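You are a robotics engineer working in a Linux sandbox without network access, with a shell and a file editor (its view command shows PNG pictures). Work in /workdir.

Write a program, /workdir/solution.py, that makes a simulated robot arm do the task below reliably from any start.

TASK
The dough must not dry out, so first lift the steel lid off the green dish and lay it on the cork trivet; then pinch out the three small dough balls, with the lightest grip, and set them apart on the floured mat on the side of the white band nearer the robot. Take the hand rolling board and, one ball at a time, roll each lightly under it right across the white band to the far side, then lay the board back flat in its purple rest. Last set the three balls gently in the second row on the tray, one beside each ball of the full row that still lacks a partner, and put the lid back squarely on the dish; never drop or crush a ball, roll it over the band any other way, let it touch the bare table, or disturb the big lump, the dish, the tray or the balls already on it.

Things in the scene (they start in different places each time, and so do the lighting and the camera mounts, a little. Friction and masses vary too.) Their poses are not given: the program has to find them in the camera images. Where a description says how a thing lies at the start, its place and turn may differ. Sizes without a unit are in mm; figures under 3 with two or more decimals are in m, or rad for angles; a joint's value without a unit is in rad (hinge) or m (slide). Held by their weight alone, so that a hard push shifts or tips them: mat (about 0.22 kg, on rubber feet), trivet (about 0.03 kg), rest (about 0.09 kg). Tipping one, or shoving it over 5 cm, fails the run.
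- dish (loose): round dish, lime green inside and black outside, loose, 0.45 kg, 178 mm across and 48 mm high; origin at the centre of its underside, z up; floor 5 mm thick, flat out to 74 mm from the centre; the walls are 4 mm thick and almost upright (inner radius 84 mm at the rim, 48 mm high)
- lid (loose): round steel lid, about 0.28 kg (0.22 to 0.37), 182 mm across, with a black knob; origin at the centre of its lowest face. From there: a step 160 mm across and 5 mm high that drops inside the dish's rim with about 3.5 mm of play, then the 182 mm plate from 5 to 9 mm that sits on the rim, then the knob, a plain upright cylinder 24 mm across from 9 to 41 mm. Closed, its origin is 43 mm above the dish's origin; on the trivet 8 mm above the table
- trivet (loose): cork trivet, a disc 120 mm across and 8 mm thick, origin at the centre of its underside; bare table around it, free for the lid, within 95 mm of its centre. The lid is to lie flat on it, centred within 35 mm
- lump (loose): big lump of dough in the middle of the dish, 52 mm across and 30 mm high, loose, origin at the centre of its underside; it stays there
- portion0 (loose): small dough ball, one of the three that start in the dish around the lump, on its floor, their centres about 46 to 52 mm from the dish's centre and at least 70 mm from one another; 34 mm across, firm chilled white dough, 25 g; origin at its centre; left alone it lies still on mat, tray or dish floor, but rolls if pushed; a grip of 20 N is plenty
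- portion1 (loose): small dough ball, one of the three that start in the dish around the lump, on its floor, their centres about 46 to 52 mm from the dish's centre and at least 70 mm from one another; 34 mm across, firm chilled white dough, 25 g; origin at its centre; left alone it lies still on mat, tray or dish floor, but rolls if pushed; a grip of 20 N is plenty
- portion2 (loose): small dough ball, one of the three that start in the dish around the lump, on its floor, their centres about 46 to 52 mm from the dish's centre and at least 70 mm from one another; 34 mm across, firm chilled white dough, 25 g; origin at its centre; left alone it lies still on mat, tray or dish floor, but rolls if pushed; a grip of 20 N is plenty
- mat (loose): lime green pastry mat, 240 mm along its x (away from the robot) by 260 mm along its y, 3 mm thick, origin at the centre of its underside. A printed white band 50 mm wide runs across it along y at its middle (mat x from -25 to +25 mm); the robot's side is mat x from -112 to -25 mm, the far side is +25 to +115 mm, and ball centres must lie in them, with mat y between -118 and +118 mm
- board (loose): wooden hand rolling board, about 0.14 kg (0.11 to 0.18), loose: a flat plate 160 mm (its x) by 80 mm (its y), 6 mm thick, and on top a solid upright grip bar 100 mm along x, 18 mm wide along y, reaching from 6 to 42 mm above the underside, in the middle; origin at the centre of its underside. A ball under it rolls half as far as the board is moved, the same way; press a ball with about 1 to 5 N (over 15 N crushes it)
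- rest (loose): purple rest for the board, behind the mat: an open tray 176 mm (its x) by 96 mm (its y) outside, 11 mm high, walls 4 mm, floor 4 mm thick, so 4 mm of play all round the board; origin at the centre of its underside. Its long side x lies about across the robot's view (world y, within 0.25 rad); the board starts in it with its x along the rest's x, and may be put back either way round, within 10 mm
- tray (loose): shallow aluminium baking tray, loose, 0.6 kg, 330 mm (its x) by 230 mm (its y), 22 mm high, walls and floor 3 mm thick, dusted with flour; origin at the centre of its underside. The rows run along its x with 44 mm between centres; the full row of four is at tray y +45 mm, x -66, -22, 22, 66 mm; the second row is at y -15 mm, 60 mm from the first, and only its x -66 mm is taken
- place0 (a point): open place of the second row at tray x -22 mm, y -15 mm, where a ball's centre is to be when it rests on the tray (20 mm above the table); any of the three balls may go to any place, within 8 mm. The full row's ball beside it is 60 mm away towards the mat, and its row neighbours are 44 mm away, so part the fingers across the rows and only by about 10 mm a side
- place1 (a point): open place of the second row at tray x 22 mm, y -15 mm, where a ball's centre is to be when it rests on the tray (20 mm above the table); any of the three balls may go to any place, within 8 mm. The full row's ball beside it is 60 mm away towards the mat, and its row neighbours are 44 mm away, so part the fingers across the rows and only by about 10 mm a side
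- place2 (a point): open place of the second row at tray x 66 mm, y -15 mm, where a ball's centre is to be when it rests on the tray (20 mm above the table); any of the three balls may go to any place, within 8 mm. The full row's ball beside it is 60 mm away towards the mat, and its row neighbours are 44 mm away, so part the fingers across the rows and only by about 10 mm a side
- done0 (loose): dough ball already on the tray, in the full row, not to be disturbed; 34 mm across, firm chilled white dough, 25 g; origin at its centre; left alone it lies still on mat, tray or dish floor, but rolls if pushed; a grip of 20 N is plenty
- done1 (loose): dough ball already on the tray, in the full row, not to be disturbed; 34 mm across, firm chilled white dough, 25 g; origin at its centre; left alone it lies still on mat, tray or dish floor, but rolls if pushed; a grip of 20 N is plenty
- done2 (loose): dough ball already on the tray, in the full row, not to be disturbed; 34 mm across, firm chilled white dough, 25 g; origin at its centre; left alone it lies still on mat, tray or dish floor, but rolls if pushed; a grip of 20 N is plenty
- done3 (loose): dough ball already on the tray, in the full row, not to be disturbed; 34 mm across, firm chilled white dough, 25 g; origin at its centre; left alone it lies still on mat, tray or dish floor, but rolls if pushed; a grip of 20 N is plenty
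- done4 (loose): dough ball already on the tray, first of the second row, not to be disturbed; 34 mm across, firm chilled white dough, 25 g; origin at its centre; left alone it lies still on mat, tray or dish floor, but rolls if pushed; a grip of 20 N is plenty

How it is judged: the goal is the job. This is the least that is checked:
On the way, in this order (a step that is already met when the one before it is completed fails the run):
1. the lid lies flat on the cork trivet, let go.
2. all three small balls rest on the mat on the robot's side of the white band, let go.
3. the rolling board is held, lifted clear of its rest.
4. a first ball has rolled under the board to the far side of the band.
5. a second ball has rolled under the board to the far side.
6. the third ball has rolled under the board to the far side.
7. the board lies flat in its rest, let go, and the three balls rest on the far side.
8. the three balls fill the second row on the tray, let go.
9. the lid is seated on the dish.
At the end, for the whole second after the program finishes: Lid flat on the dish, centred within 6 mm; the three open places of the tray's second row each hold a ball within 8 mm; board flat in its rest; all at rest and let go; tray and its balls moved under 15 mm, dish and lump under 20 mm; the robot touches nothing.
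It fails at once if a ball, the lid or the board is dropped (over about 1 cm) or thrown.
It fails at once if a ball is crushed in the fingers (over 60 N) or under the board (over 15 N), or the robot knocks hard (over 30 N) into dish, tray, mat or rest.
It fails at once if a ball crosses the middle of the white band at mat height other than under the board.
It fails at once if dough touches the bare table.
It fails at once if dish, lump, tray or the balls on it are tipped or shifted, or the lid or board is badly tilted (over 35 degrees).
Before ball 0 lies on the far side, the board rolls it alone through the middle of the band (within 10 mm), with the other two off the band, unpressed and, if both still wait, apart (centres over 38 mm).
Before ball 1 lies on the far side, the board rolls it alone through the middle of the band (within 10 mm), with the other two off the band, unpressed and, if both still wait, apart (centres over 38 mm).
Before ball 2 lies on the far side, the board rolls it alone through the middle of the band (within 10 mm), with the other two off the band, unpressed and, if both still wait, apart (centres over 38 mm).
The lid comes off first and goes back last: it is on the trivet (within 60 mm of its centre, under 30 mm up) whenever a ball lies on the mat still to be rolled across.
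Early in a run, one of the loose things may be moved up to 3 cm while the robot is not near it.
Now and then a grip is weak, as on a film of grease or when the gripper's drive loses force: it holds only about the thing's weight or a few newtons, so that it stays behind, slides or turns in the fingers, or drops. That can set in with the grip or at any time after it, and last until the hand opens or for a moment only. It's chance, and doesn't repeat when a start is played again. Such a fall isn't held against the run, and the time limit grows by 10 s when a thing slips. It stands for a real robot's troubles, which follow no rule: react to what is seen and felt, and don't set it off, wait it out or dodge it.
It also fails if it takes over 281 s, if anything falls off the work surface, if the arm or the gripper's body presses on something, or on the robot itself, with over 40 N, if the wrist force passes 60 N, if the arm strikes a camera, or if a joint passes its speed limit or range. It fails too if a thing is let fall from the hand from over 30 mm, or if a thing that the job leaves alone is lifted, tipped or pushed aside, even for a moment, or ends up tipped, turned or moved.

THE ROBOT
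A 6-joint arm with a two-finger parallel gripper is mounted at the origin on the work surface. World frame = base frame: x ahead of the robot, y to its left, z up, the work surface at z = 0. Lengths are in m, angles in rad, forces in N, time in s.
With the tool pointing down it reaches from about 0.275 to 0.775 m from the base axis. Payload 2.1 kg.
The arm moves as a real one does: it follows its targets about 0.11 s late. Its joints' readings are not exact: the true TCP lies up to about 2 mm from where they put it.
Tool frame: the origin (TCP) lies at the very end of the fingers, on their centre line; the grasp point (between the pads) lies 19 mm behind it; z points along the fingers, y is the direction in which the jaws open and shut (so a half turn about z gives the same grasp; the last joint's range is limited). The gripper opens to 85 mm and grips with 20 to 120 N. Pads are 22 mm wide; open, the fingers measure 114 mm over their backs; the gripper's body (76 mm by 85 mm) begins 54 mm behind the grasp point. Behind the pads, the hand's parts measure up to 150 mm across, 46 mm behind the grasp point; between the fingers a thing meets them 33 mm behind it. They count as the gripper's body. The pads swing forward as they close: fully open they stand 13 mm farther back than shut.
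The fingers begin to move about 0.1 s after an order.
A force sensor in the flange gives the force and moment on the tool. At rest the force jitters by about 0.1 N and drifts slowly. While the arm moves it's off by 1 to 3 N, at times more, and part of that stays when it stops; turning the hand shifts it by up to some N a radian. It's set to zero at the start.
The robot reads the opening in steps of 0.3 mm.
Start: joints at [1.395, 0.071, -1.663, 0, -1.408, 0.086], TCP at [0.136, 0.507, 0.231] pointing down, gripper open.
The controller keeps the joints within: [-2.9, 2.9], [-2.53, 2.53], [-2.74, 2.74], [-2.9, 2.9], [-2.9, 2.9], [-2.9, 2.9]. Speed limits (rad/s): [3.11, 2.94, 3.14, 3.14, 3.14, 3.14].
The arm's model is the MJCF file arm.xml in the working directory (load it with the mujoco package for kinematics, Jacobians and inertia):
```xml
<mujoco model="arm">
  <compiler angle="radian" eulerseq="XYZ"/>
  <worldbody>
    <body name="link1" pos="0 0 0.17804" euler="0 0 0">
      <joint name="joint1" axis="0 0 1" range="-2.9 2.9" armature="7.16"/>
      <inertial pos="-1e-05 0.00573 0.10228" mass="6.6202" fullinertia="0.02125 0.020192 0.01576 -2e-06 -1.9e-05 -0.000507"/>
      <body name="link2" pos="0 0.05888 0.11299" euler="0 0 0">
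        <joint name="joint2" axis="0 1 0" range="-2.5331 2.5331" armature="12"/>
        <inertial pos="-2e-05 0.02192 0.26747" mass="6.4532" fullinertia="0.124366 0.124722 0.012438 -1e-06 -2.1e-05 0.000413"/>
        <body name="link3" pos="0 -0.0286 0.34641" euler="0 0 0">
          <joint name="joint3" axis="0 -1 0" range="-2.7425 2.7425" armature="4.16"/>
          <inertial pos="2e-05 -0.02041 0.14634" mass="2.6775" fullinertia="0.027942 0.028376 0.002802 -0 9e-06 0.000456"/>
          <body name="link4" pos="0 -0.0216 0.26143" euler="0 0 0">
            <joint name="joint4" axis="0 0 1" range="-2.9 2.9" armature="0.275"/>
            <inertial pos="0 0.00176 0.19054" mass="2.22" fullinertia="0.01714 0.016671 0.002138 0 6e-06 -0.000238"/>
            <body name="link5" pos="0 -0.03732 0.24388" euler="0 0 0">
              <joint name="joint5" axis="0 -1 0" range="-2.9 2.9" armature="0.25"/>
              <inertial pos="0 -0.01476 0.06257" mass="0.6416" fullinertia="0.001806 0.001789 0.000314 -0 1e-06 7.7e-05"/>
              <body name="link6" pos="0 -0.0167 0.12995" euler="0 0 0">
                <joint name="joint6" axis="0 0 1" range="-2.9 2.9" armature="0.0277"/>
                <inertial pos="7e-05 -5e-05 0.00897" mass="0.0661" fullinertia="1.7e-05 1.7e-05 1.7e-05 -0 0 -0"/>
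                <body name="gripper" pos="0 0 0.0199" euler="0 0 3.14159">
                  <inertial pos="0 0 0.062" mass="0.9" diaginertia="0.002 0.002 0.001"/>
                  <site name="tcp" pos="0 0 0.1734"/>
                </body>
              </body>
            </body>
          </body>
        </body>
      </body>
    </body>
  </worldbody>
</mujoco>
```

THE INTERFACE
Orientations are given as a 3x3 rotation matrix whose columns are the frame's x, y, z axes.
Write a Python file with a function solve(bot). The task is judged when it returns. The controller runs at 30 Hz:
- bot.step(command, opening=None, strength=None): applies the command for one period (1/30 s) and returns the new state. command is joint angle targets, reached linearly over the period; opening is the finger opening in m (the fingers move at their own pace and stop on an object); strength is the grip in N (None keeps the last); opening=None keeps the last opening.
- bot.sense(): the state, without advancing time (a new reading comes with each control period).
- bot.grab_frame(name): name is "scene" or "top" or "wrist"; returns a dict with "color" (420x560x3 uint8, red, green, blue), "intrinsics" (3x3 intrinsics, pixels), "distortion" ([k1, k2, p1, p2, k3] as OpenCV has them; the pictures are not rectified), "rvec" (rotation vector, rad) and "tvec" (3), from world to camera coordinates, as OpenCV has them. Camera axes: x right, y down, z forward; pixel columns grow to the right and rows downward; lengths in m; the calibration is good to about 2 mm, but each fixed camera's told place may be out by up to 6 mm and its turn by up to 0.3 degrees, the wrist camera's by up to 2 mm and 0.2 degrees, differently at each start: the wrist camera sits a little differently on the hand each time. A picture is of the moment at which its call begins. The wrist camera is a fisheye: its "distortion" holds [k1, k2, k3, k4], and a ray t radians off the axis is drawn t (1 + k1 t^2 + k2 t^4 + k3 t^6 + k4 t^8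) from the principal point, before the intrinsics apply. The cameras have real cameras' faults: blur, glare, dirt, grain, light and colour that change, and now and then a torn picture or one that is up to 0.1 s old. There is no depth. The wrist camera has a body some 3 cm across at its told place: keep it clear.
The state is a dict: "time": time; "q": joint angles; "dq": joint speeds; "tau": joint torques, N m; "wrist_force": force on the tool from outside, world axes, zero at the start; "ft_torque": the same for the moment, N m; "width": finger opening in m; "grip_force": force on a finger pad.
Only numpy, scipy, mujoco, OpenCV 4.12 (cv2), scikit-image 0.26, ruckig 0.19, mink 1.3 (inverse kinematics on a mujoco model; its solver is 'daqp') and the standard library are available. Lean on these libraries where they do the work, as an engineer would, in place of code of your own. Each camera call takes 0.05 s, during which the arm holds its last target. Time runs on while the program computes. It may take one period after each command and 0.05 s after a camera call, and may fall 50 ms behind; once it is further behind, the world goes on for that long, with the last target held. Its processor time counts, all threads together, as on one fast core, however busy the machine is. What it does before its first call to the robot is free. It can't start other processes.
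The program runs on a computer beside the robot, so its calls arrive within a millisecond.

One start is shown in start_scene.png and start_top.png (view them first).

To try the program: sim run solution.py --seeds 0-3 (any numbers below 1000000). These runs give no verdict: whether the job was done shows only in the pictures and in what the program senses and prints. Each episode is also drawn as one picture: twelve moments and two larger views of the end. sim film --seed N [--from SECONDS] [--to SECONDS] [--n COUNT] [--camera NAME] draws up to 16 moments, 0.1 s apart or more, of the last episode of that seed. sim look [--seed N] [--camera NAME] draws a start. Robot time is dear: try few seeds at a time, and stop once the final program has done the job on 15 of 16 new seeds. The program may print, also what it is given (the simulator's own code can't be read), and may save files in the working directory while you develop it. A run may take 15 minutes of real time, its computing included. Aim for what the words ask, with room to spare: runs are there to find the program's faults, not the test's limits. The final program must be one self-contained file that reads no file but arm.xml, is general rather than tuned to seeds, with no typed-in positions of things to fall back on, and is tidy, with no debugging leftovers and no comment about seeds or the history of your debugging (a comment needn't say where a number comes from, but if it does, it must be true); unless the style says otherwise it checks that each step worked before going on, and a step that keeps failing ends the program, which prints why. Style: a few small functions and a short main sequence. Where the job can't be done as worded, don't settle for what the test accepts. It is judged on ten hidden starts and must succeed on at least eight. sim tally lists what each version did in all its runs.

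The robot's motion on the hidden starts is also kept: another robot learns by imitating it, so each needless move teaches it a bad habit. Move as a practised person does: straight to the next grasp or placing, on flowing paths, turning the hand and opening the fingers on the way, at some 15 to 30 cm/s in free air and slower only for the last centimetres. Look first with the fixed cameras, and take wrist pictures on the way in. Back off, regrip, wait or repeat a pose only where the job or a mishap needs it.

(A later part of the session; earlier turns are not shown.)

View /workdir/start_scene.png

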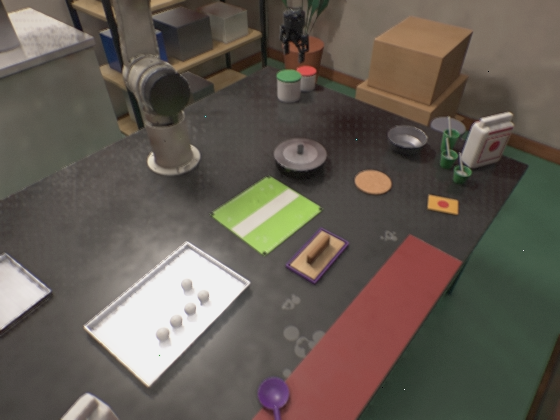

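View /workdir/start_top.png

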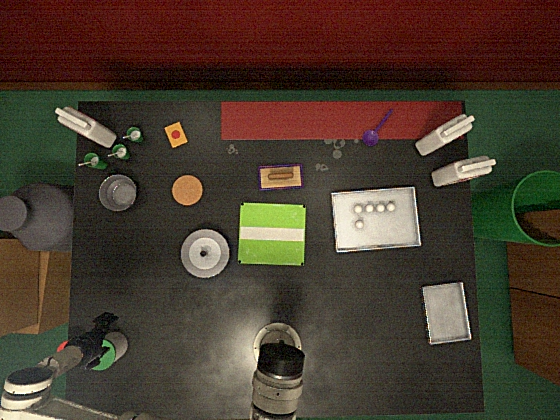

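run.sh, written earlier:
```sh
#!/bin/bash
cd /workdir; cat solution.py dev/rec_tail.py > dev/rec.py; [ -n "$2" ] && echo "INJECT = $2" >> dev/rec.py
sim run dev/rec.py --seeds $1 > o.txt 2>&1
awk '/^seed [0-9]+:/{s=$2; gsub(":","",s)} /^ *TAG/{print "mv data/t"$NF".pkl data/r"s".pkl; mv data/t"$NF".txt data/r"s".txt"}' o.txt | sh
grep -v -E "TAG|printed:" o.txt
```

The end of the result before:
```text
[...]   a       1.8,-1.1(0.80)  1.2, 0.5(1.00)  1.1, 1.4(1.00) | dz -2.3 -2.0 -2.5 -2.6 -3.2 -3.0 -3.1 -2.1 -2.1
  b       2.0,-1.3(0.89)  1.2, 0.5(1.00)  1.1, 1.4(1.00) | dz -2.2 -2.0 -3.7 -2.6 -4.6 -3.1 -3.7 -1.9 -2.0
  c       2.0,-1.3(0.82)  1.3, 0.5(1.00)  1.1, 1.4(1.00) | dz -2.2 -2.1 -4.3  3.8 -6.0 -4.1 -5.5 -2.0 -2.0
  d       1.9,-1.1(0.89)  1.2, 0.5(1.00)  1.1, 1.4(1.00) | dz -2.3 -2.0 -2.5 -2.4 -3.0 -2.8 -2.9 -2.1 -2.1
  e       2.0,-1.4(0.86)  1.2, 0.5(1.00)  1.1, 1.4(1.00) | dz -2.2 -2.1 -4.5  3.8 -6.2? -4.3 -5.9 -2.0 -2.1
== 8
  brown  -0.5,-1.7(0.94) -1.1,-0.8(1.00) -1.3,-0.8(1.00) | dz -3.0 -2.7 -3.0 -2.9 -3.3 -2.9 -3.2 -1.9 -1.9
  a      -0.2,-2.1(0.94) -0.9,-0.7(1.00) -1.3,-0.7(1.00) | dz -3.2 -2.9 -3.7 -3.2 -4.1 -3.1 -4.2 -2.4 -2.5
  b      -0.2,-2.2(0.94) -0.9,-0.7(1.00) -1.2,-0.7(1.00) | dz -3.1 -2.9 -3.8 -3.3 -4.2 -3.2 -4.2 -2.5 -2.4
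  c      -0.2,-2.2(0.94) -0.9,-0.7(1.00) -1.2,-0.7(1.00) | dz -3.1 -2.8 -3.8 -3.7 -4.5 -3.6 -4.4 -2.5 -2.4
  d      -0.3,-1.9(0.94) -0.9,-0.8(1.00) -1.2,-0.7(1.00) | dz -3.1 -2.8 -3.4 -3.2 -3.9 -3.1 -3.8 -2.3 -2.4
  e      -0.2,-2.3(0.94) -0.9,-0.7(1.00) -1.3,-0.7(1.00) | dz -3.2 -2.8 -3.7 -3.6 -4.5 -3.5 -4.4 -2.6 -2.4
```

```bash
cd /workdir && cat > dev/t15.py <<'EOF'
from lib import *
import glob,re
for f in sorted(glob.glob('data/r*.pkl')):
    r=re.search(r'r(\d+)\.pkl',f)
    if not r: continue
    try: vs,st=load(r[1])
    except Exception as e: continue
    i=[i for i,v in enumerate(vs) if v[1]=='top'][0]; views=[vs[i][2],vs[i+1][2]]
    tb=Table(views); p=tb.board.pose
    sc=search(BOARD,views,p,0.01,0.03,0.005)[1]
    q,s2=search(BOARD,views,Pose(.5+0j,np.pi/2,.004),0.6,.25,0.005,likely=lambda xy:in_reach(xy)&clear_of(xy,[(p.xy,0),(tb.mat.pose.xy,.1),(tb.tray.pose.xy,.1),(tb.lid.pose.xy,.1)],.06))
    print(r[1],f'{p.xy*1e3:.0f} {p.yaw:.2f} score {sc:.2f} runner-up {s2:.2f}')
EOF
python3 dev/t15.py > old.txt
python3 - <<'EOF'
import sys; sys.path.insert(0,'dev')
from ed import Ed
e=Ed()
e.rep('''GREY, LIME, BROWN, WHITE = np.float32([[1 / 3, 1 / 3, 1 / 3], [0, 1, -1], [1, -0.6, -0.4], [0, -0.5, 1]])''',
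'''GREY, LIME, WHITE = np.float32([[1 / 3, 1 / 3, 1 / 3], [0, 1, -1], [0, -0.5, 1]])
CORK, WOOD = np.float32([[1, -0.6, -0.4], [1, -0.3, -0.45]])''')
e.rep('0.008, BROWN)','0.008, CORK)')
e.rep('0.006, BROWN)','0.006, WOOD)')
e.rep('''        fix = arm.steer(*aim())
        if content and count:
            return arm.until(max(arrival, fix.end + 0.05) - 0.35)
''','''        arm.steer(*aim())
        if content and count:
            return arm.until(max(stroke.end for stroke in arm.strokes) - 0.33)
''')
e.rep('''        heading = np.clip(arm.goal.yaw, -1, 1)
        grasp(arm, board, lambda: (board.pose.xy, nearest_yaw(board.pose.yaw, heading, board.pose.xy)),
''','''        way_round = nearest_yaw(board.pose.yaw, np.clip(arm.goal.yaw, -1, 1), board.pose.xy)
        grasp(arm, board, lambda: (board.pose.xy, nearest_yaw(board.pose.yaw, way_round, board.pose.xy)),
''')
e.save()
EOF
python3 dev/t15.py > new.txt; paste old.txt new.txt; rm old.txt new.txt; python3 dev/t5.py 2>&1 | tail -20
```

```text
1 695+40j 1.65 score 0.74 runner-up 0.40	1 695+40j 1.57 score 0.92 runner-up 0.42
10 700-75j 1.74 score 0.71 runner-up 0.34	10 695-80j 1.74 score 0.92 runner-up 0.42
100 675+80j 1.32 score 0.69 runner-up 0.41	100 675+75j 1.32 score 0.90 runner-up 0.44
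101 650-95j 1.82 score 0.63 runner-up 0.39	101 655-85j 1.82 score 0.92 runner-up 0.42
103 670+0j 1.57 score 0.71 runner-up 0.39	103 665+0j 1.49 score 0.87 runner-up 0.41
11 695-90j 1.74 score 0.52 runner-up 0.35	11 700-85j 1.74 score 0.67 runner-up 0.38
12 680-60j 1.74 score 0.77 runner-up 0.40	12 680-55j 1.74 score 0.93 runner-up 0.44
13 690-25j 1.65 score 0.78 runner-up 0.40	13 685-30j 1.74 score 0.93 runner-up 0.43
14 715-10j 1.82 score 0.72 runner-up 0.43	14 710-5j 1.82 score 0.94 runner-up 0.46
15 690-95j 1.32 score 0.72 runner-up 0.39	15 685-95j 1.32 score 0.92 runner-up 0.43
2 675-145j 1.65 score 0.63 runner-up 0.39	2 680-150j 1.65 score 0.93 runner-up 0.41
202 690-20j 1.40 score 0.72 runner-up 0.42	202 690-20j 1.40 score 0.90 runner-up 0.42
3 730-50j 1.57 score 0.58 runner-up 0.36	3 715-35j 1.57 score 0.86 runner-up 0.40
304 715-15j 1.57 score 0.75 runner-up 0.39	304 715-15j 1.65 score 0.91 runner-up 0.41
306 670+15j 1.82 score 0.73 runner-up 0.36	306 675+15j 1.82 score 0.91 runner-up 0.39
4 680-30j 1.82 score 0.68 runner-up 0.39	4 680-35j 1.82 score 0.93 runner-up 0.42
5 680-65j 1.57 score 0.72 runner-up 0.41	5 680-65j 1.57 score 0.92 runner-up 0.43
6 710-5j 1.57 score 0.84 runner-up 0.44	6 710+0j 1.57 score 0.96 runner-up 0.46
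7 715-35j 1.32 score 0.71 runner-up 0.37	7 705-40j 1.32 score 0.93 runner-up 0.41
8 695+100j 1.40 score 0.73 runner-up 0.36	8 700+100j 1.40 score 0.92 runner-up 0.44
9 635+5j 1.57 score 0.58 runner-up 0.34	9 640+10j 1.57 score 0.86 runner-up 0.50
0 board 705-15j 1.40 trivet 590+385j 0.00 [[0.3, 0.02], [0.39, 0.06]] 0.77
1 board 695+40j 1.57 trivet 615+365j 0.00 [[0.35, 0.06], [0.56, 0.2]] 0.69
2 board 680-150j 1.65 trivet 585+355j 0.00 [[0.87, 0.11], [0.67, 0.06]] 0.67
3 board 715-35j 1.57 trivet 640+310j 0.00 [[0.65, 0.26], [0.43, 0.13]] 0.79
4 board 680-35j 1.82 trivet 595+350j 0.00 [[0.29, 0.07], [0.28, 0.11]] 0.77
5 board 680-65j 1.57 trivet 600+385j 0.00 [[0.56, 0.08], [0.46, 0.14]] 0.72
6 board 710+0j 1.57 trivet 615+340j 0.00 [[0.37, 0.06], [0.41, 0.06]] 0.71
7 board 705-40j 1.32 trivet 645+285j 0.00 [[0.41, 0.16], [0.44, 0.1]] 0.7
8 board 700+100j 1.40 trivet 585+380j 0.00 [[0.44, 0.08], [0.46, 0.19]] 0.76
9 board 640+10j 1.57 trivet 585+415j 0.00 [[0.01, 0.01], [0.39, 0.17]] 0.75
10 board 695-80j 1.74 trivet 605+385j 0.00 [[0.24, 0.03], [0.45, 0.12]] 0.78
11 board 705-90j 1.74 trivet 600+295j 0.00 [[0.2, 0.06], [0.64, 0.07]] 0.78
12 board 680-55j 1.74 trivet 575+430j 0.00 [[0.38, 0.16], [0.32, 0.08]] 0.7
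13 board 685-25j 1.74 trivet 640+320j 0.00 [[0.51, 0.1], [0.38, 0.15]] 0.7
14 board 710-5j 1.82 trivet 600+395j 0.00 [[0.47, 0.07], [0.74, 0.05]] 0.69
15 board 685-95j 1.32 trivet 575+415j 0.00 [[0.19, 0.03], [0.56, 0.07]] 0.69
```

```bash
cd /workdir && awk 'length>120{print FILENAME": "FNR}' solution.py; md5sum solution.py; sim run solution.py --seeds 304
```

```text
a6a1bcefc4c80f3bf310054a1757a756  solution.py
seed 304: ran (71.29 s, 0.33 s of it while the program computed)
  peaks (forces smoothed over 0.04 s; joint_speed as a share of its limit): {'wrist_N': 6.17, 'joint_speed': 0.75}
  printed:
    Done.
seed 304 drawn, picture: /workdir/pics/film_63_304.png
1 run
```

```bash
cd /workdir && sim run solution.py --seeds 400-403; cat > dev/ends.py <<'EOF'
import sys,glob,cv2,numpy as np,os
ims=[]
for s in sys.argv[1:]:
    f=max(glob.glob(f'pics/film_*_{s}.png'),key=os.path.getmtime); a=cv2.imread(f)
    top=cv2.resize(a[800:1010,740:1070],None,fx=2.4,fy=2.4,interpolation=cv2.INTER_CUBIC)
    w=cv2.resize(a[800:1010,210:450],None,fx=2.4,fy=2.4,interpolation=cv2.INTER_CUBIC)[:,:400]
    x=np.hstack([w,top]); cv2.putText(x,s,(5,25),0,.9,(0,0,255),2); ims.append(cv2.resize(x,None,fx=.8,fy=.8))
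while len(ims)%2: ims.append(ims[0]*0)
cv2.imwrite('e.png',np.vstack([np.hstack(ims[i:i+2]) for i in range(0,len(ims),2)]))
EOF
python3 dev/ends.py 400 401 402 403 304
```

View /workdir/e.png

```text
seed 400: ran (77.26 s, 0.34 s of it while the program computed)
  peaks (forces smoothed over 0.04 s; joint_speed as a share of its limit): {'wrist_N': 15.69, 'joint_speed': 0.59}
  printed:
    roll_balls: a ball has yet to cross the band
    the board has shifted in the fingers
    the board caught on the rest
    the board caught on the rest
    the board caught on the rest
    the board caught on the rest
    the board caught on the rest
    roll_balls: the board will not go into the rest
    the board caught on the rest
    the board caught on the rest
    the board has shifted in the fingers
    the board caught on the rest
    the board caught on the rest
    the board caught on the rest
    roll_balls: the board will not go into the rest
    the board caught on the rest
    the board caught on the rest
    the board caught on the rest
    the board caught on the rest
    the board caught on the rest
    roll_balls: the board will not go into the rest
    the board caught on the rest
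    the board caught on the rest
    the board caught on the rest
    the board caught on the rest
    the board caught on the rest
    roll_balls: the board will not go into the rest
    Stopped: roll_balls failed 5 times, last because the board will not go into the rest
seed 401: ran (74.42 s, 0.35 s of it while the program computed)
  peaks (forces smoothed over 0.04 s; joint_speed as a share of its limit): {'wrist_N': 5.89, 'joint_speed': 0.7}
  printed:
    Done.
seed 402: ran (73.83 s, 0.33 s of it while the program computed)
  peaks (forces smoothed over 0.04 s; joint_speed as a share of its limit): {'wrist_N': 5.98, 'joint_speed': 0.68}
  printed:
    Done.
seed 403: ran (78.55 s, 0.35 s of it while the program computed)
  peaks (forces smoothed over 0.04 s; joint_speed as a share of its limit): {'wrist_N': 5.83, 'joint_speed': 0.64}
  printed:
    ball_to_tray: the ball slipped out of the fingers
    Done.
seed 400 drawn, picture: /workdir/pics/film_67_400.png
seed 401 drawn, picture: /workdir/pics/film_67_401.png
seed 402 drawn, picture: /workdir/pics/film_67_402.png
seed 403 drawn, picture: /workdir/pics/film_67_403.png
4 run
```

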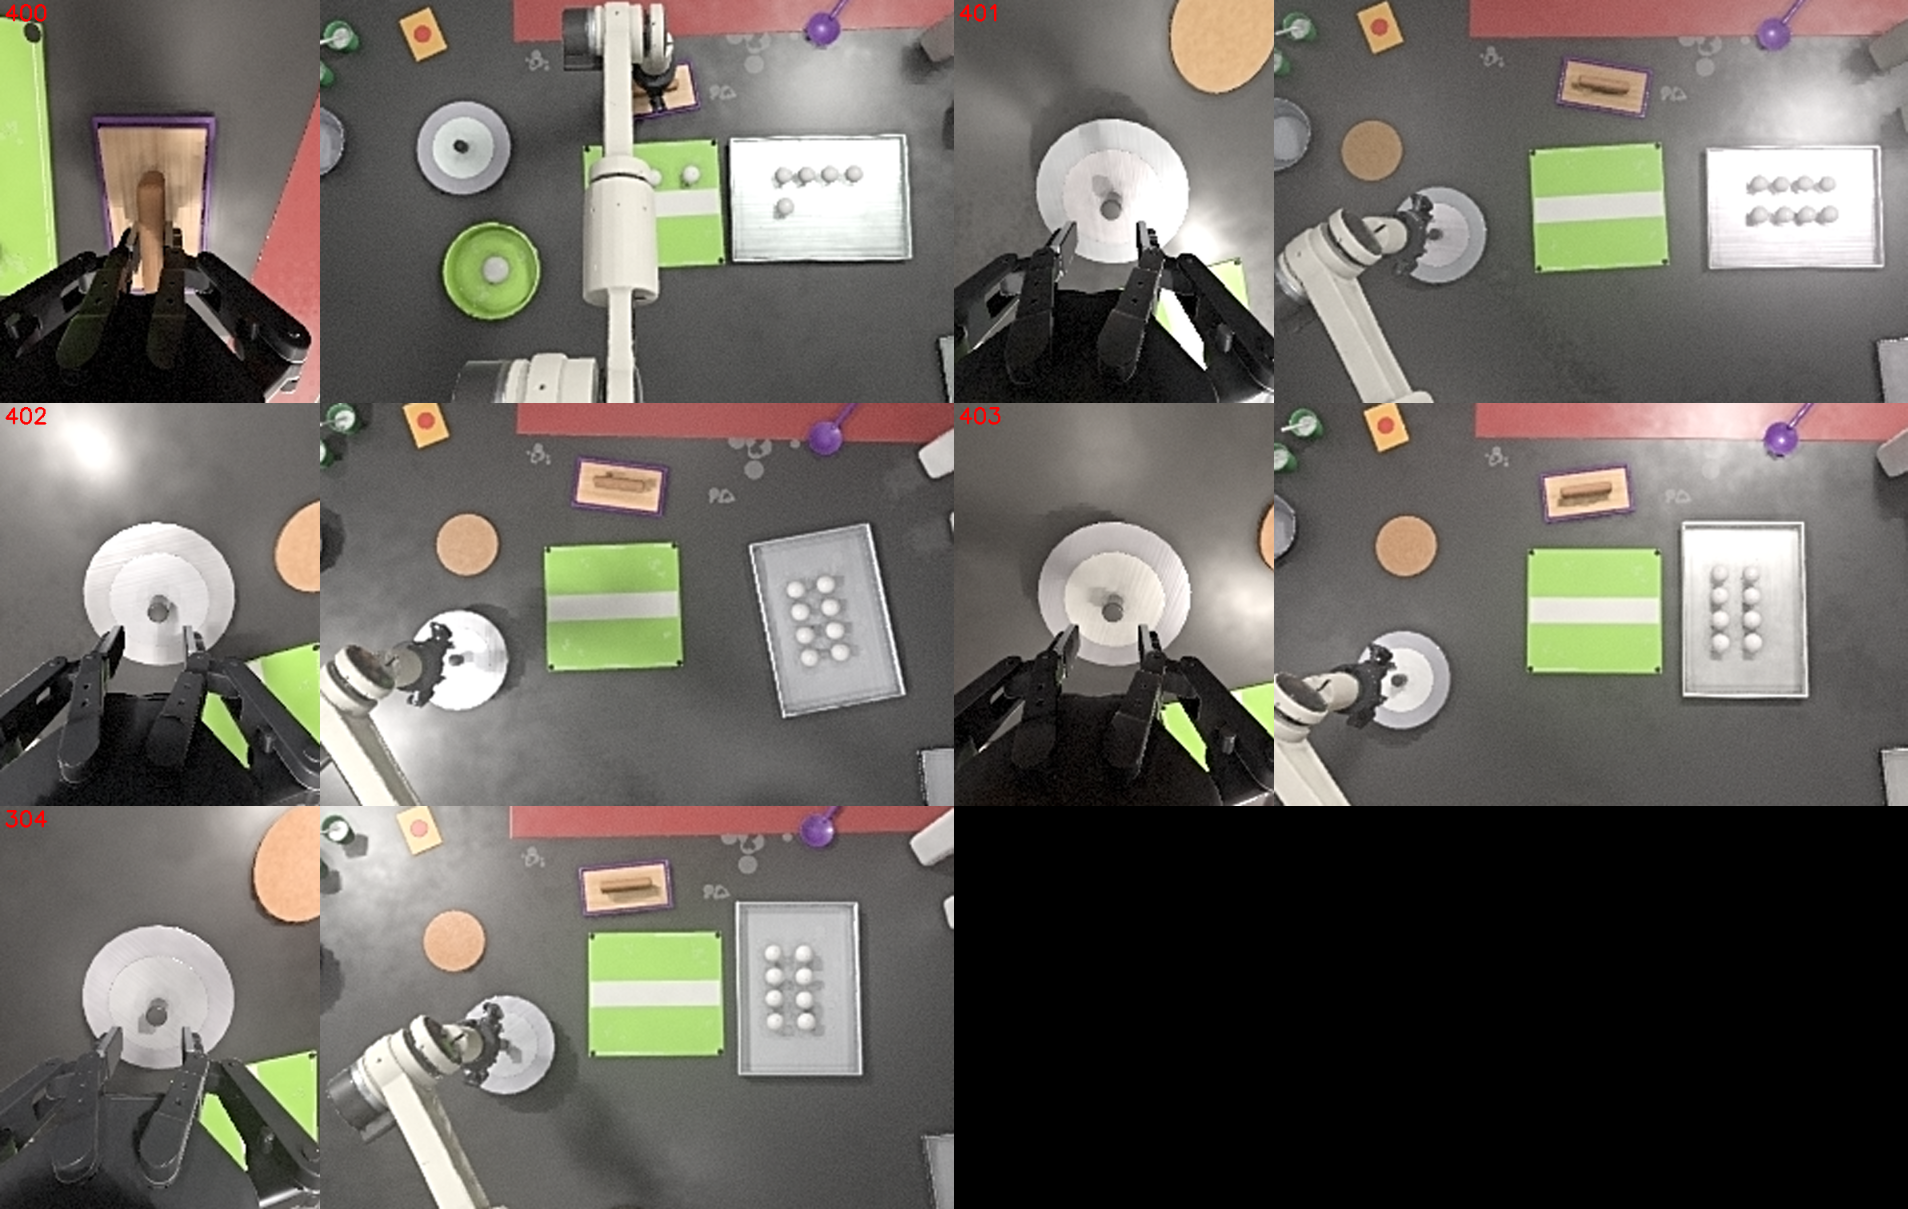

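```bash
cd /workdir && sim film --seed 400 --from 24 --to 54 --n 16 --camera wrist; sim film --seed 400 --from 44 --to 56 --n 4 --camera wrist;  sim film --seed 400 --from 46 --to 56 --n 4 --camera scene
```

```text
picture: /workdir/pics/part_10_400.png
picture: /workdir/pics/part_11_400.png
picture: /workdir/pics/part_12_400.png
```

View /workdir/pics/part_10_400.png

View /workdir/pics/part_11_400.png

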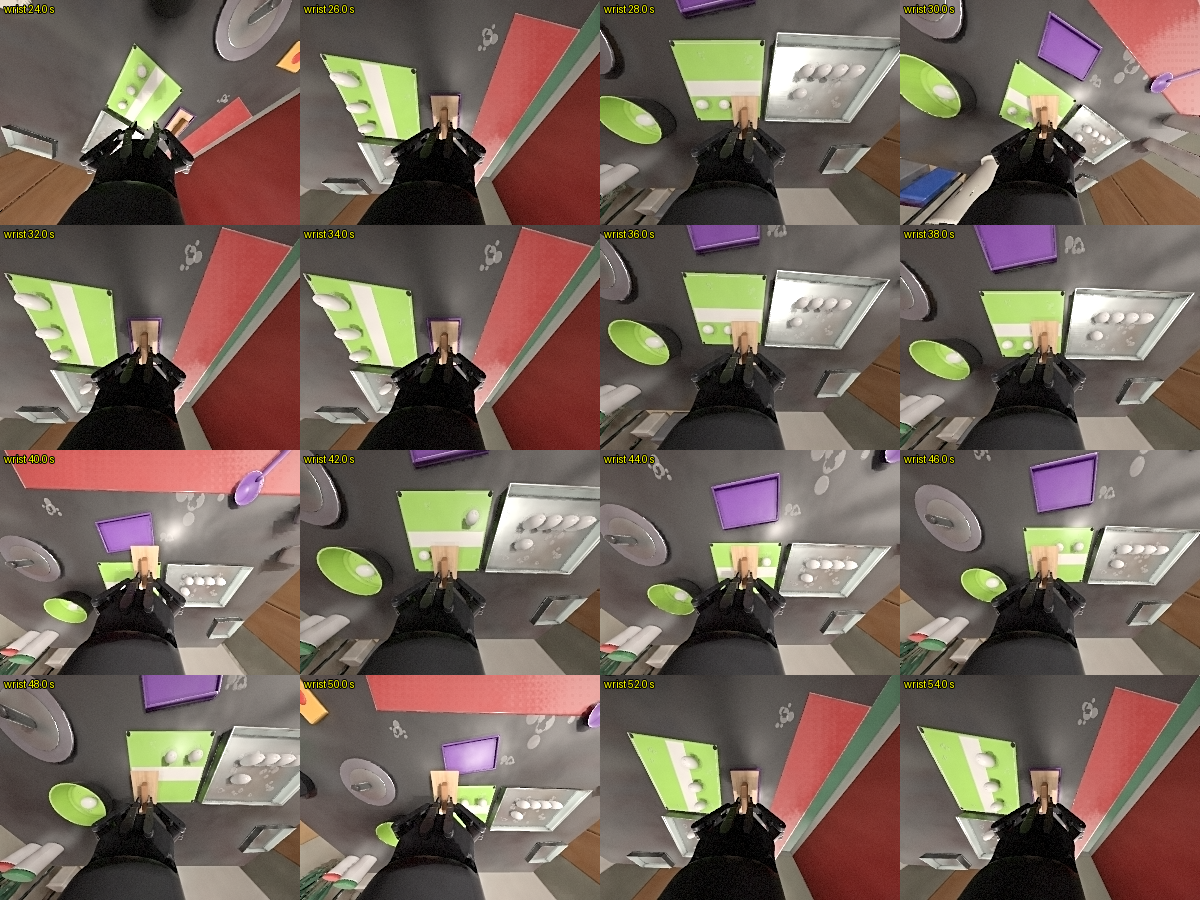

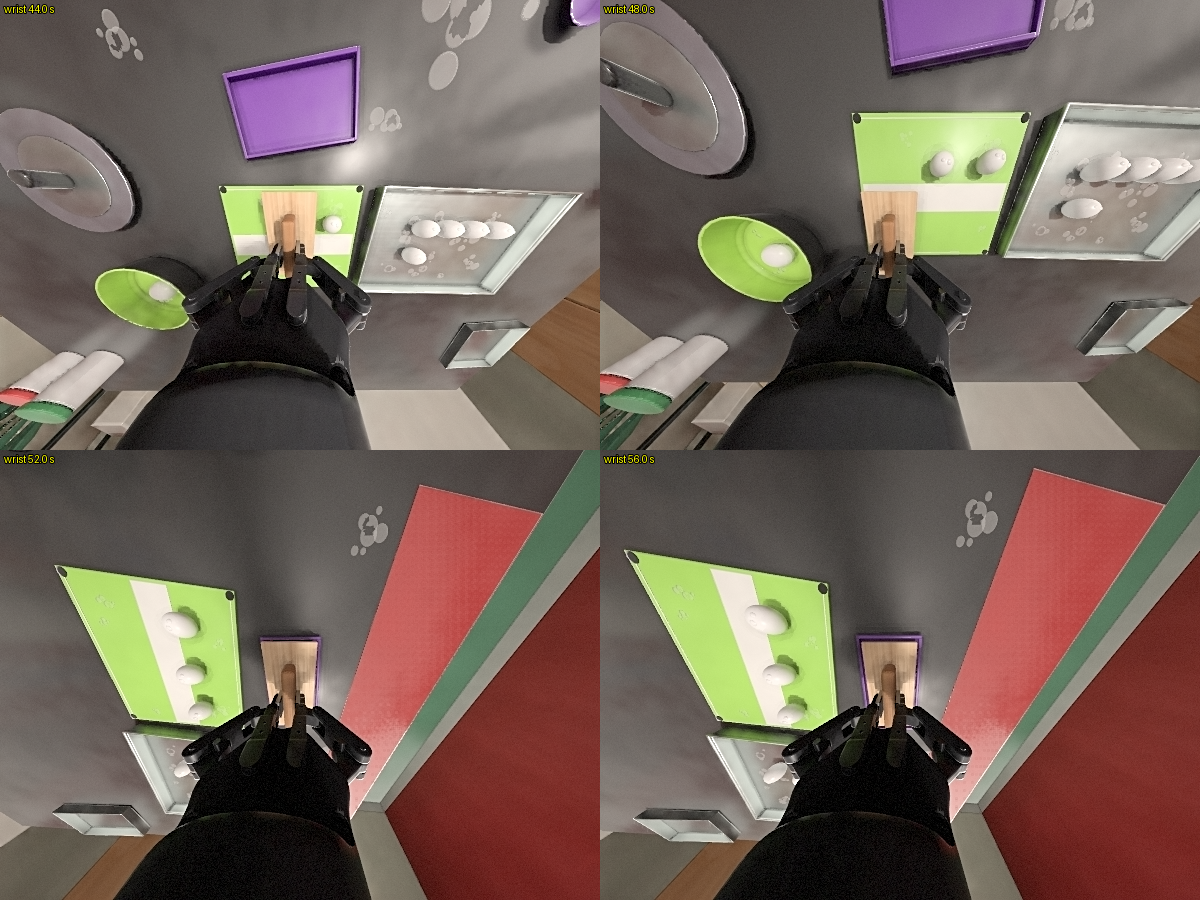

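```bash
cd /workdir && dev/run.sh 400 | uniq -c | head -20; awk '$1>23.5 && $1<60 || $1+0==0' data/r400.txt | grep -v "spot ball" | head -90
```

```text
      1 seed 400: ran (72.88 s, 0.8 s of it while the program computed)
      1   peaks (forces smoothed over 0.04 s; joint_speed as a share of its limit): {'wrist_N': 9.75, 'joint_speed': 0.59}
      1     Done.
      1 seed 400 drawn, picture: /workdir/pics/film_68_400.png
      1 1 run
   24.13 spot rest    654.2  -56.1 yaw  1.567 off 56.9 dz  -0.0 q 0.37 d 0.18 hyaw 2.28  NONE
   24.13 spot board   707.2  -51.9 yaw  1.721 off  7.5 dz   0.0 q 0.72 d 0.23 hyaw 2.28  
   24.55 spot rest    708.6  -52.2 yaw  1.705 off  7.3 dz   0.0 q 0.98 d 0.13 hyaw 2.00  
   24.55 spot board   707.4  -50.8 yaw  1.715 off  1.1 dz   0.0 q 1.00 d 0.13 hyaw 2.00  
   25.47 spot board   707.8  -49.1 yaw  1.728 off  1.7 dz  -0.0 q 0.94 d 0.08 hyaw 1.71  
   25.85 spot rest    708.8  -51.0 yaw  1.719 off  1.2 dz  -0.0 q 1.00 d 0.08 hyaw 1.71  
   25.85 spot board   708.5  -49.2 yaw  1.719 off  1.0 dz  -0.0 q 1.00 d 0.08 hyaw 1.71  
   25.85 spot board   708.3  -49.9 yaw  1.720 off  0.8 dz  -3.3 q 1.00 d 0.08 hyaw 1.71 free 
   25.85 GRASP board w 17.2 yaw 1.71
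   27.00 spot board   590.7  -75.0 yaw  1.093 off  0.4 dz  -1.6 q 0.93 d 0.08 hyaw 1.08 free 
   27.42 spot board   466.8 -102.0 yaw  0.432 off  0.7 dz  -3.3 q 1.00 d 0.08 hyaw 0.43 free 
   28.73 TOUCH board gap 0.5 offset 1.5-1.0j -11.0
   32.37 spot board   559.9 -115.1 yaw  0.006 off  7.0 dz  17.3 q 0.88 d 0.08 hyaw -0.00 free 
   32.75 spot board   461.8  -74.2 yaw  0.006 off  0.4 dz  -3.0 q 0.97 d 0.08 hyaw -0.00 free 
   34.07 TOUCH board gap 0.5 offset 1.5-1.0j -11.0
   37.73 spot board   572.9  -40.0 yaw  0.008 off  0.3 dz  -1.6 q 0.82 d 0.08 hyaw -0.00 free 
   38.12 spot board   471.2   -2.7 yaw  0.006 off  0.4 dz  -2.8 q 0.87 d 0.08 hyaw -0.00 free 
   39.43 TOUCH board gap 0.4 offset 1.5-1.0j -11.0
   43.43 spot board   641.4   -3.7 yaw  0.711 off  0.1 dz  -0.7 q 0.86 d 0.08 hyaw 0.71 free 
   43.82 spot board   679.2  -30.5 yaw  1.272 off  0.5 dz  -2.7 q 1.00 d 0.08 hyaw 1.27 free 
   45.33 TOUCH board gap 0.3 offset 1.5-1.0j -11.0
   45.53 spot rest    708.9  -51.1 yaw  1.718 off  0.1 dz  -0.0 q 1.00 d 0.08 hyaw 1.71  
   45.53 spot board   708.8  -51.1 yaw  1.720 off  0.1 dz  -0.0 q 1.00 d 0.08 hyaw 1.71  
   45.53 CONFIRM board 0.1
   47.73 GRASP ball w 32.4 yaw 1.57
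   48.53 spot tray    487.5 -359.7 yaw -1.599 off  3.5 dz   0.0 q 0.34 d 0.29 hyaw 1.57  NONE
   48.92 spot tray    490.3 -362.6 yaw -1.599 off  0.6 dz   0.0 q 0.91 d 0.19 hyaw 1.57  
   50.37 TOUCH ball gap -0.5 offset -1.8+0.0j 11.0
   50.57 CONFIRM ball 1.2
   53.17 GRASP ball w 32.4 yaw 1.54
   54.37 spot tray    489.1 -361.3 yaw -1.598 off  1.8 dz   0.0 q 0.69 d 0.25 hyaw 1.54  
   54.75 spot tray    490.7 -363.3 yaw -1.597 off  2.5 dz   0.0 q 1.00 d 0.15 hyaw 1.54  
   56.20 TOUCH ball gap -0.5 offset -1.5+0.0j 11.0
   56.40 CONFIRM ball 2.1
   58.27 spot dish    377.2  264.7 yaw  0.000 off  4.4 dz   0.0 q 0.70 d 0.29 hyaw 1.54  
   59.43 GRASP ball w 32.4 yaw 1.54
Done.
```

```bash
cd /workdir && python3 - <<'EOF'
import sys; sys.path.insert(0,'dev')
from ed import Ed
e=Ed()
e.between('def sight_load(','def check_hold(','''def sight_load(arm, view):
    """The pose of the lid or board relative to the hand, if it is seen clearly and below the fingertips."""
    pose, share = arm.held.spot(view, arm.load(view.hand), 0.012, free_z=True)
    return relative(view.hand, pose) if share > CLEAR and pose.z < view.hand.z - 0.004 else None


''')
e.between('def seat(','def release(','''def seat(arm, aim, z, rim):
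    """Lower the lid or board into `rim`. If it stops short, look again, or edge away from where it is felt.

    True if it went all the way down. If not, it is caught on the rim or hangs tilted in the fingers.
    """
    nudge = 0j
    for tries_left in reversed(range(TRIES)):
        force, moment = np.array(arm.state["wrist_force"]), np.array(arm.state["ft_torque"])
        if touch_down(arm, z, firm=14 if arm.held.astray else 8, beyond=0.012, haste=2.2) < 0.002:
            return True
        arm.tick()
        force, moment = arm.state["wrist_force"] - force, arm.state["ft_torque"] - moment
        side = turn(np.angle(1j * complex(*moment[:2]) - FLANGE * complex(*force[:2])))
        for view in (arm.snap(), arm.snap()):
            check_hold(arm, view, least=0.001)
        if arm.load(view.hand).z < z + 0.002:
            return True  # it had only slid in the fingers
        print(f"the {arm.held.name} stopped short in the {rim.name}")
        rim.seen = False
        rim.look(view)
        nudge = 0j if rim.seen else nudge - 0.002 * side
        xy, yaw = aim()
        xy += nudge - arm.offset.xy * turn(yaw)
        if not tries_left or abs(xy - arm.goal.xy) < 0.0015:
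            return False
        arm.clear_at = arm.push(z=0.006).end - 0.15
        arm.until(arm.steer(xy, yaw).end)


''')
e.rep('''    def in_rest():
        return not board.astray and inside(seen_from(rest.pose, board.pose.xy), 0.005, 0.005)

''','')
e.rep('''(table.next_to_roll() or not in_rest()):''','''(table.next_to_roll() or not table.board_put_away):''')
e.rep('''        home = arm.goal.yaw
''','''        home, table.board_put_away = arm.goal.yaw, False
''')
e.rep('''        seat(arm, aim, BOARD_IN_REST, rest)
''','''        play = 0.005 if seat(arm, aim, BOARD_IN_REST, rest) else 0.0025
''')
e.rep('''        require(in_rest(), "the board lies on the wall of its rest")
''','''        table.board_put_away = inside(seen_from(rest.pose, board.pose.xy), play, play)
        board.astray = not table.board_put_away
        require(table.board_put_away, "the board may lie on the wall of its rest")
''')
e.rep('''        self.orient_tray(views)
''','''        self.board_put_away = True
        self.orient_tray(views)
''')
e.rep('''    seat(arm, aim, LID_ON_DISH, table.dish)
    confirm(arm, release(arm, LID_ON_DISH, 0.095, 0.125), table.lid)
    require(abs(table.lid.pose.xy - aim()[0]) < 0.0055, "the lid lies off the middle of the dish")
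''','''    seated = seat(arm, aim, LID_ON_DISH, table.dish)
    confirm(arm, release(arm, LID_ON_DISH, 0.095, 0.125), table.lid)
    table.lid.astray = not seated
    require(seated and abs(table.lid.pose.xy - aim()[0]) < 0.0055, "the lid does not sit squarely on the dish")
''')
e.save()
EOF
awk 'length>120{print FILENAME": "FNR}' solution.py; sed -n '/^def roll_balls/,/^def ball_to_tray/p' solution.py; sed -n '/^def grasp/,/^def carry/p' solution.py
```

```text
def roll_balls(arm, table):
    """Roll the balls over. A board that is loose or has shifted in the fingers is put back and taken afresh."""
    board, rest = table.board, table.rest

    def aim():
        return rest.pose.xy, nearest_yaw(rest.pose.yaw - arm.offset.yaw, home, rest.pose.xy)

    if not arm.held and (table.next_to_roll() or not table.board_put_away):
        way_round = nearest_yaw(board.pose.yaw, np.clip(arm.goal.yaw, -1, 1), board.pose.xy)
        grasp(arm, board, lambda: (board.pose.xy, nearest_yaw(board.pose.yaw, way_round, board.pose.xy)),
              0.060, 0.049, 0.076, [rest])
    if arm.held:
        home, table.board_put_away = arm.goal.yaw, False
        for _ in range(2 * len(table.balls)):
            ball = table.next_to_roll(np.sign(home))
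            if ball and not board.astray:
                roll(arm, table, ball, np.sign(home))
        carry(arm, aim, 0.035, also=table.unchecked())
        play = 0.005 if seat(arm, aim, BOARD_IN_REST, rest) else 0.0025
        view = release(arm, BOARD_IN_REST, 0.050, 0.090)
        rest.look(view)
        confirm(arm, view, board)
        table.board_put_away = inside(seen_from(rest.pose, board.pose.xy), play, play)
        board.astray = not table.board_put_away
        require(table.board_put_away, "the board may lie on the wall of its rest")
    for ball in table.unchecked():
        inspect(arm, table, ball)
    require(not table.next_to_roll(), "a ball has yet to cross the band")


def ball_to_tray(arm, table, ball, place):
def grasp(arm, thing, aim, hover, clear, top, also=()):
    """Fly in, grip the thing and start up with it. Things in `also` are looked at on the way.

    The hand goes straight up to `clear`, so that it does not drag a thing that has stayed behind.
    """
    def watch(view):
        return [each.look(view) for each in (*also, thing)][-1]

    arm.until(arm.clear_at)
    arm.opening = thing.grip.opening + 0.015 * thing.astray
    approach(arm, aim, max(hover, 0.1 * thing.astray), watch, thing)
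    descend(arm, thing, max(thing.pose.z, 0) + thing.grip.height + 0.004 * thing.astray)
    close(arm, thing)
    arm.rise(clear, top)
    if thing.grip is not PINCH:
        view = arm.snap()
        for each in also:
            each.look(view)
        pose, share = thing.spot(view, arm.load(view.hand), 0.008, thing.astray)
        if share > CLEAR:
            arm.offset = relative(view.hand, pose)
        arm.grasped = sight_load(arm, view) or arm.offset


def sight_load(arm, view):
    """The pose of the lid or board relative to the hand, if it is seen clearly and below the fingertips."""
    pose, share = arm.held.spot(view, arm.load(view.hand), 0.012, free_z=True)
    return relative(view.hand, pose) if share > CLEAR and pose.z < view.hand.z - 0.004 else None


def check_hold(arm, view, least=0.003):
    """Follow the lid or board if two pictures in a row show it shifted in the hand by over `least`."""
    def apart(a, b):
        return max(abs(a.xy - b.xy), abs(a.z - b.z))

    before, now = arm.glimpse, sight_load(arm, view)
    arm.glimpse = now if now and apart(now, arm.grasped) > least else None
    if before and arm.glimpse and apart(now, before) < 0.003:
        print(f"the {arm.held.name} has shifted in the fingers")
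        arm.held.astray |= apart(now, arm.grasped) > 0.003
        arm.offset = Pose(*(old + new - first for old, new, first in zip(arm.offset, now, arm.grasped)))
        arm.grasped, arm.glimpse = now, None


def carry(arm, aim, hover, subject=None, also=()):
```

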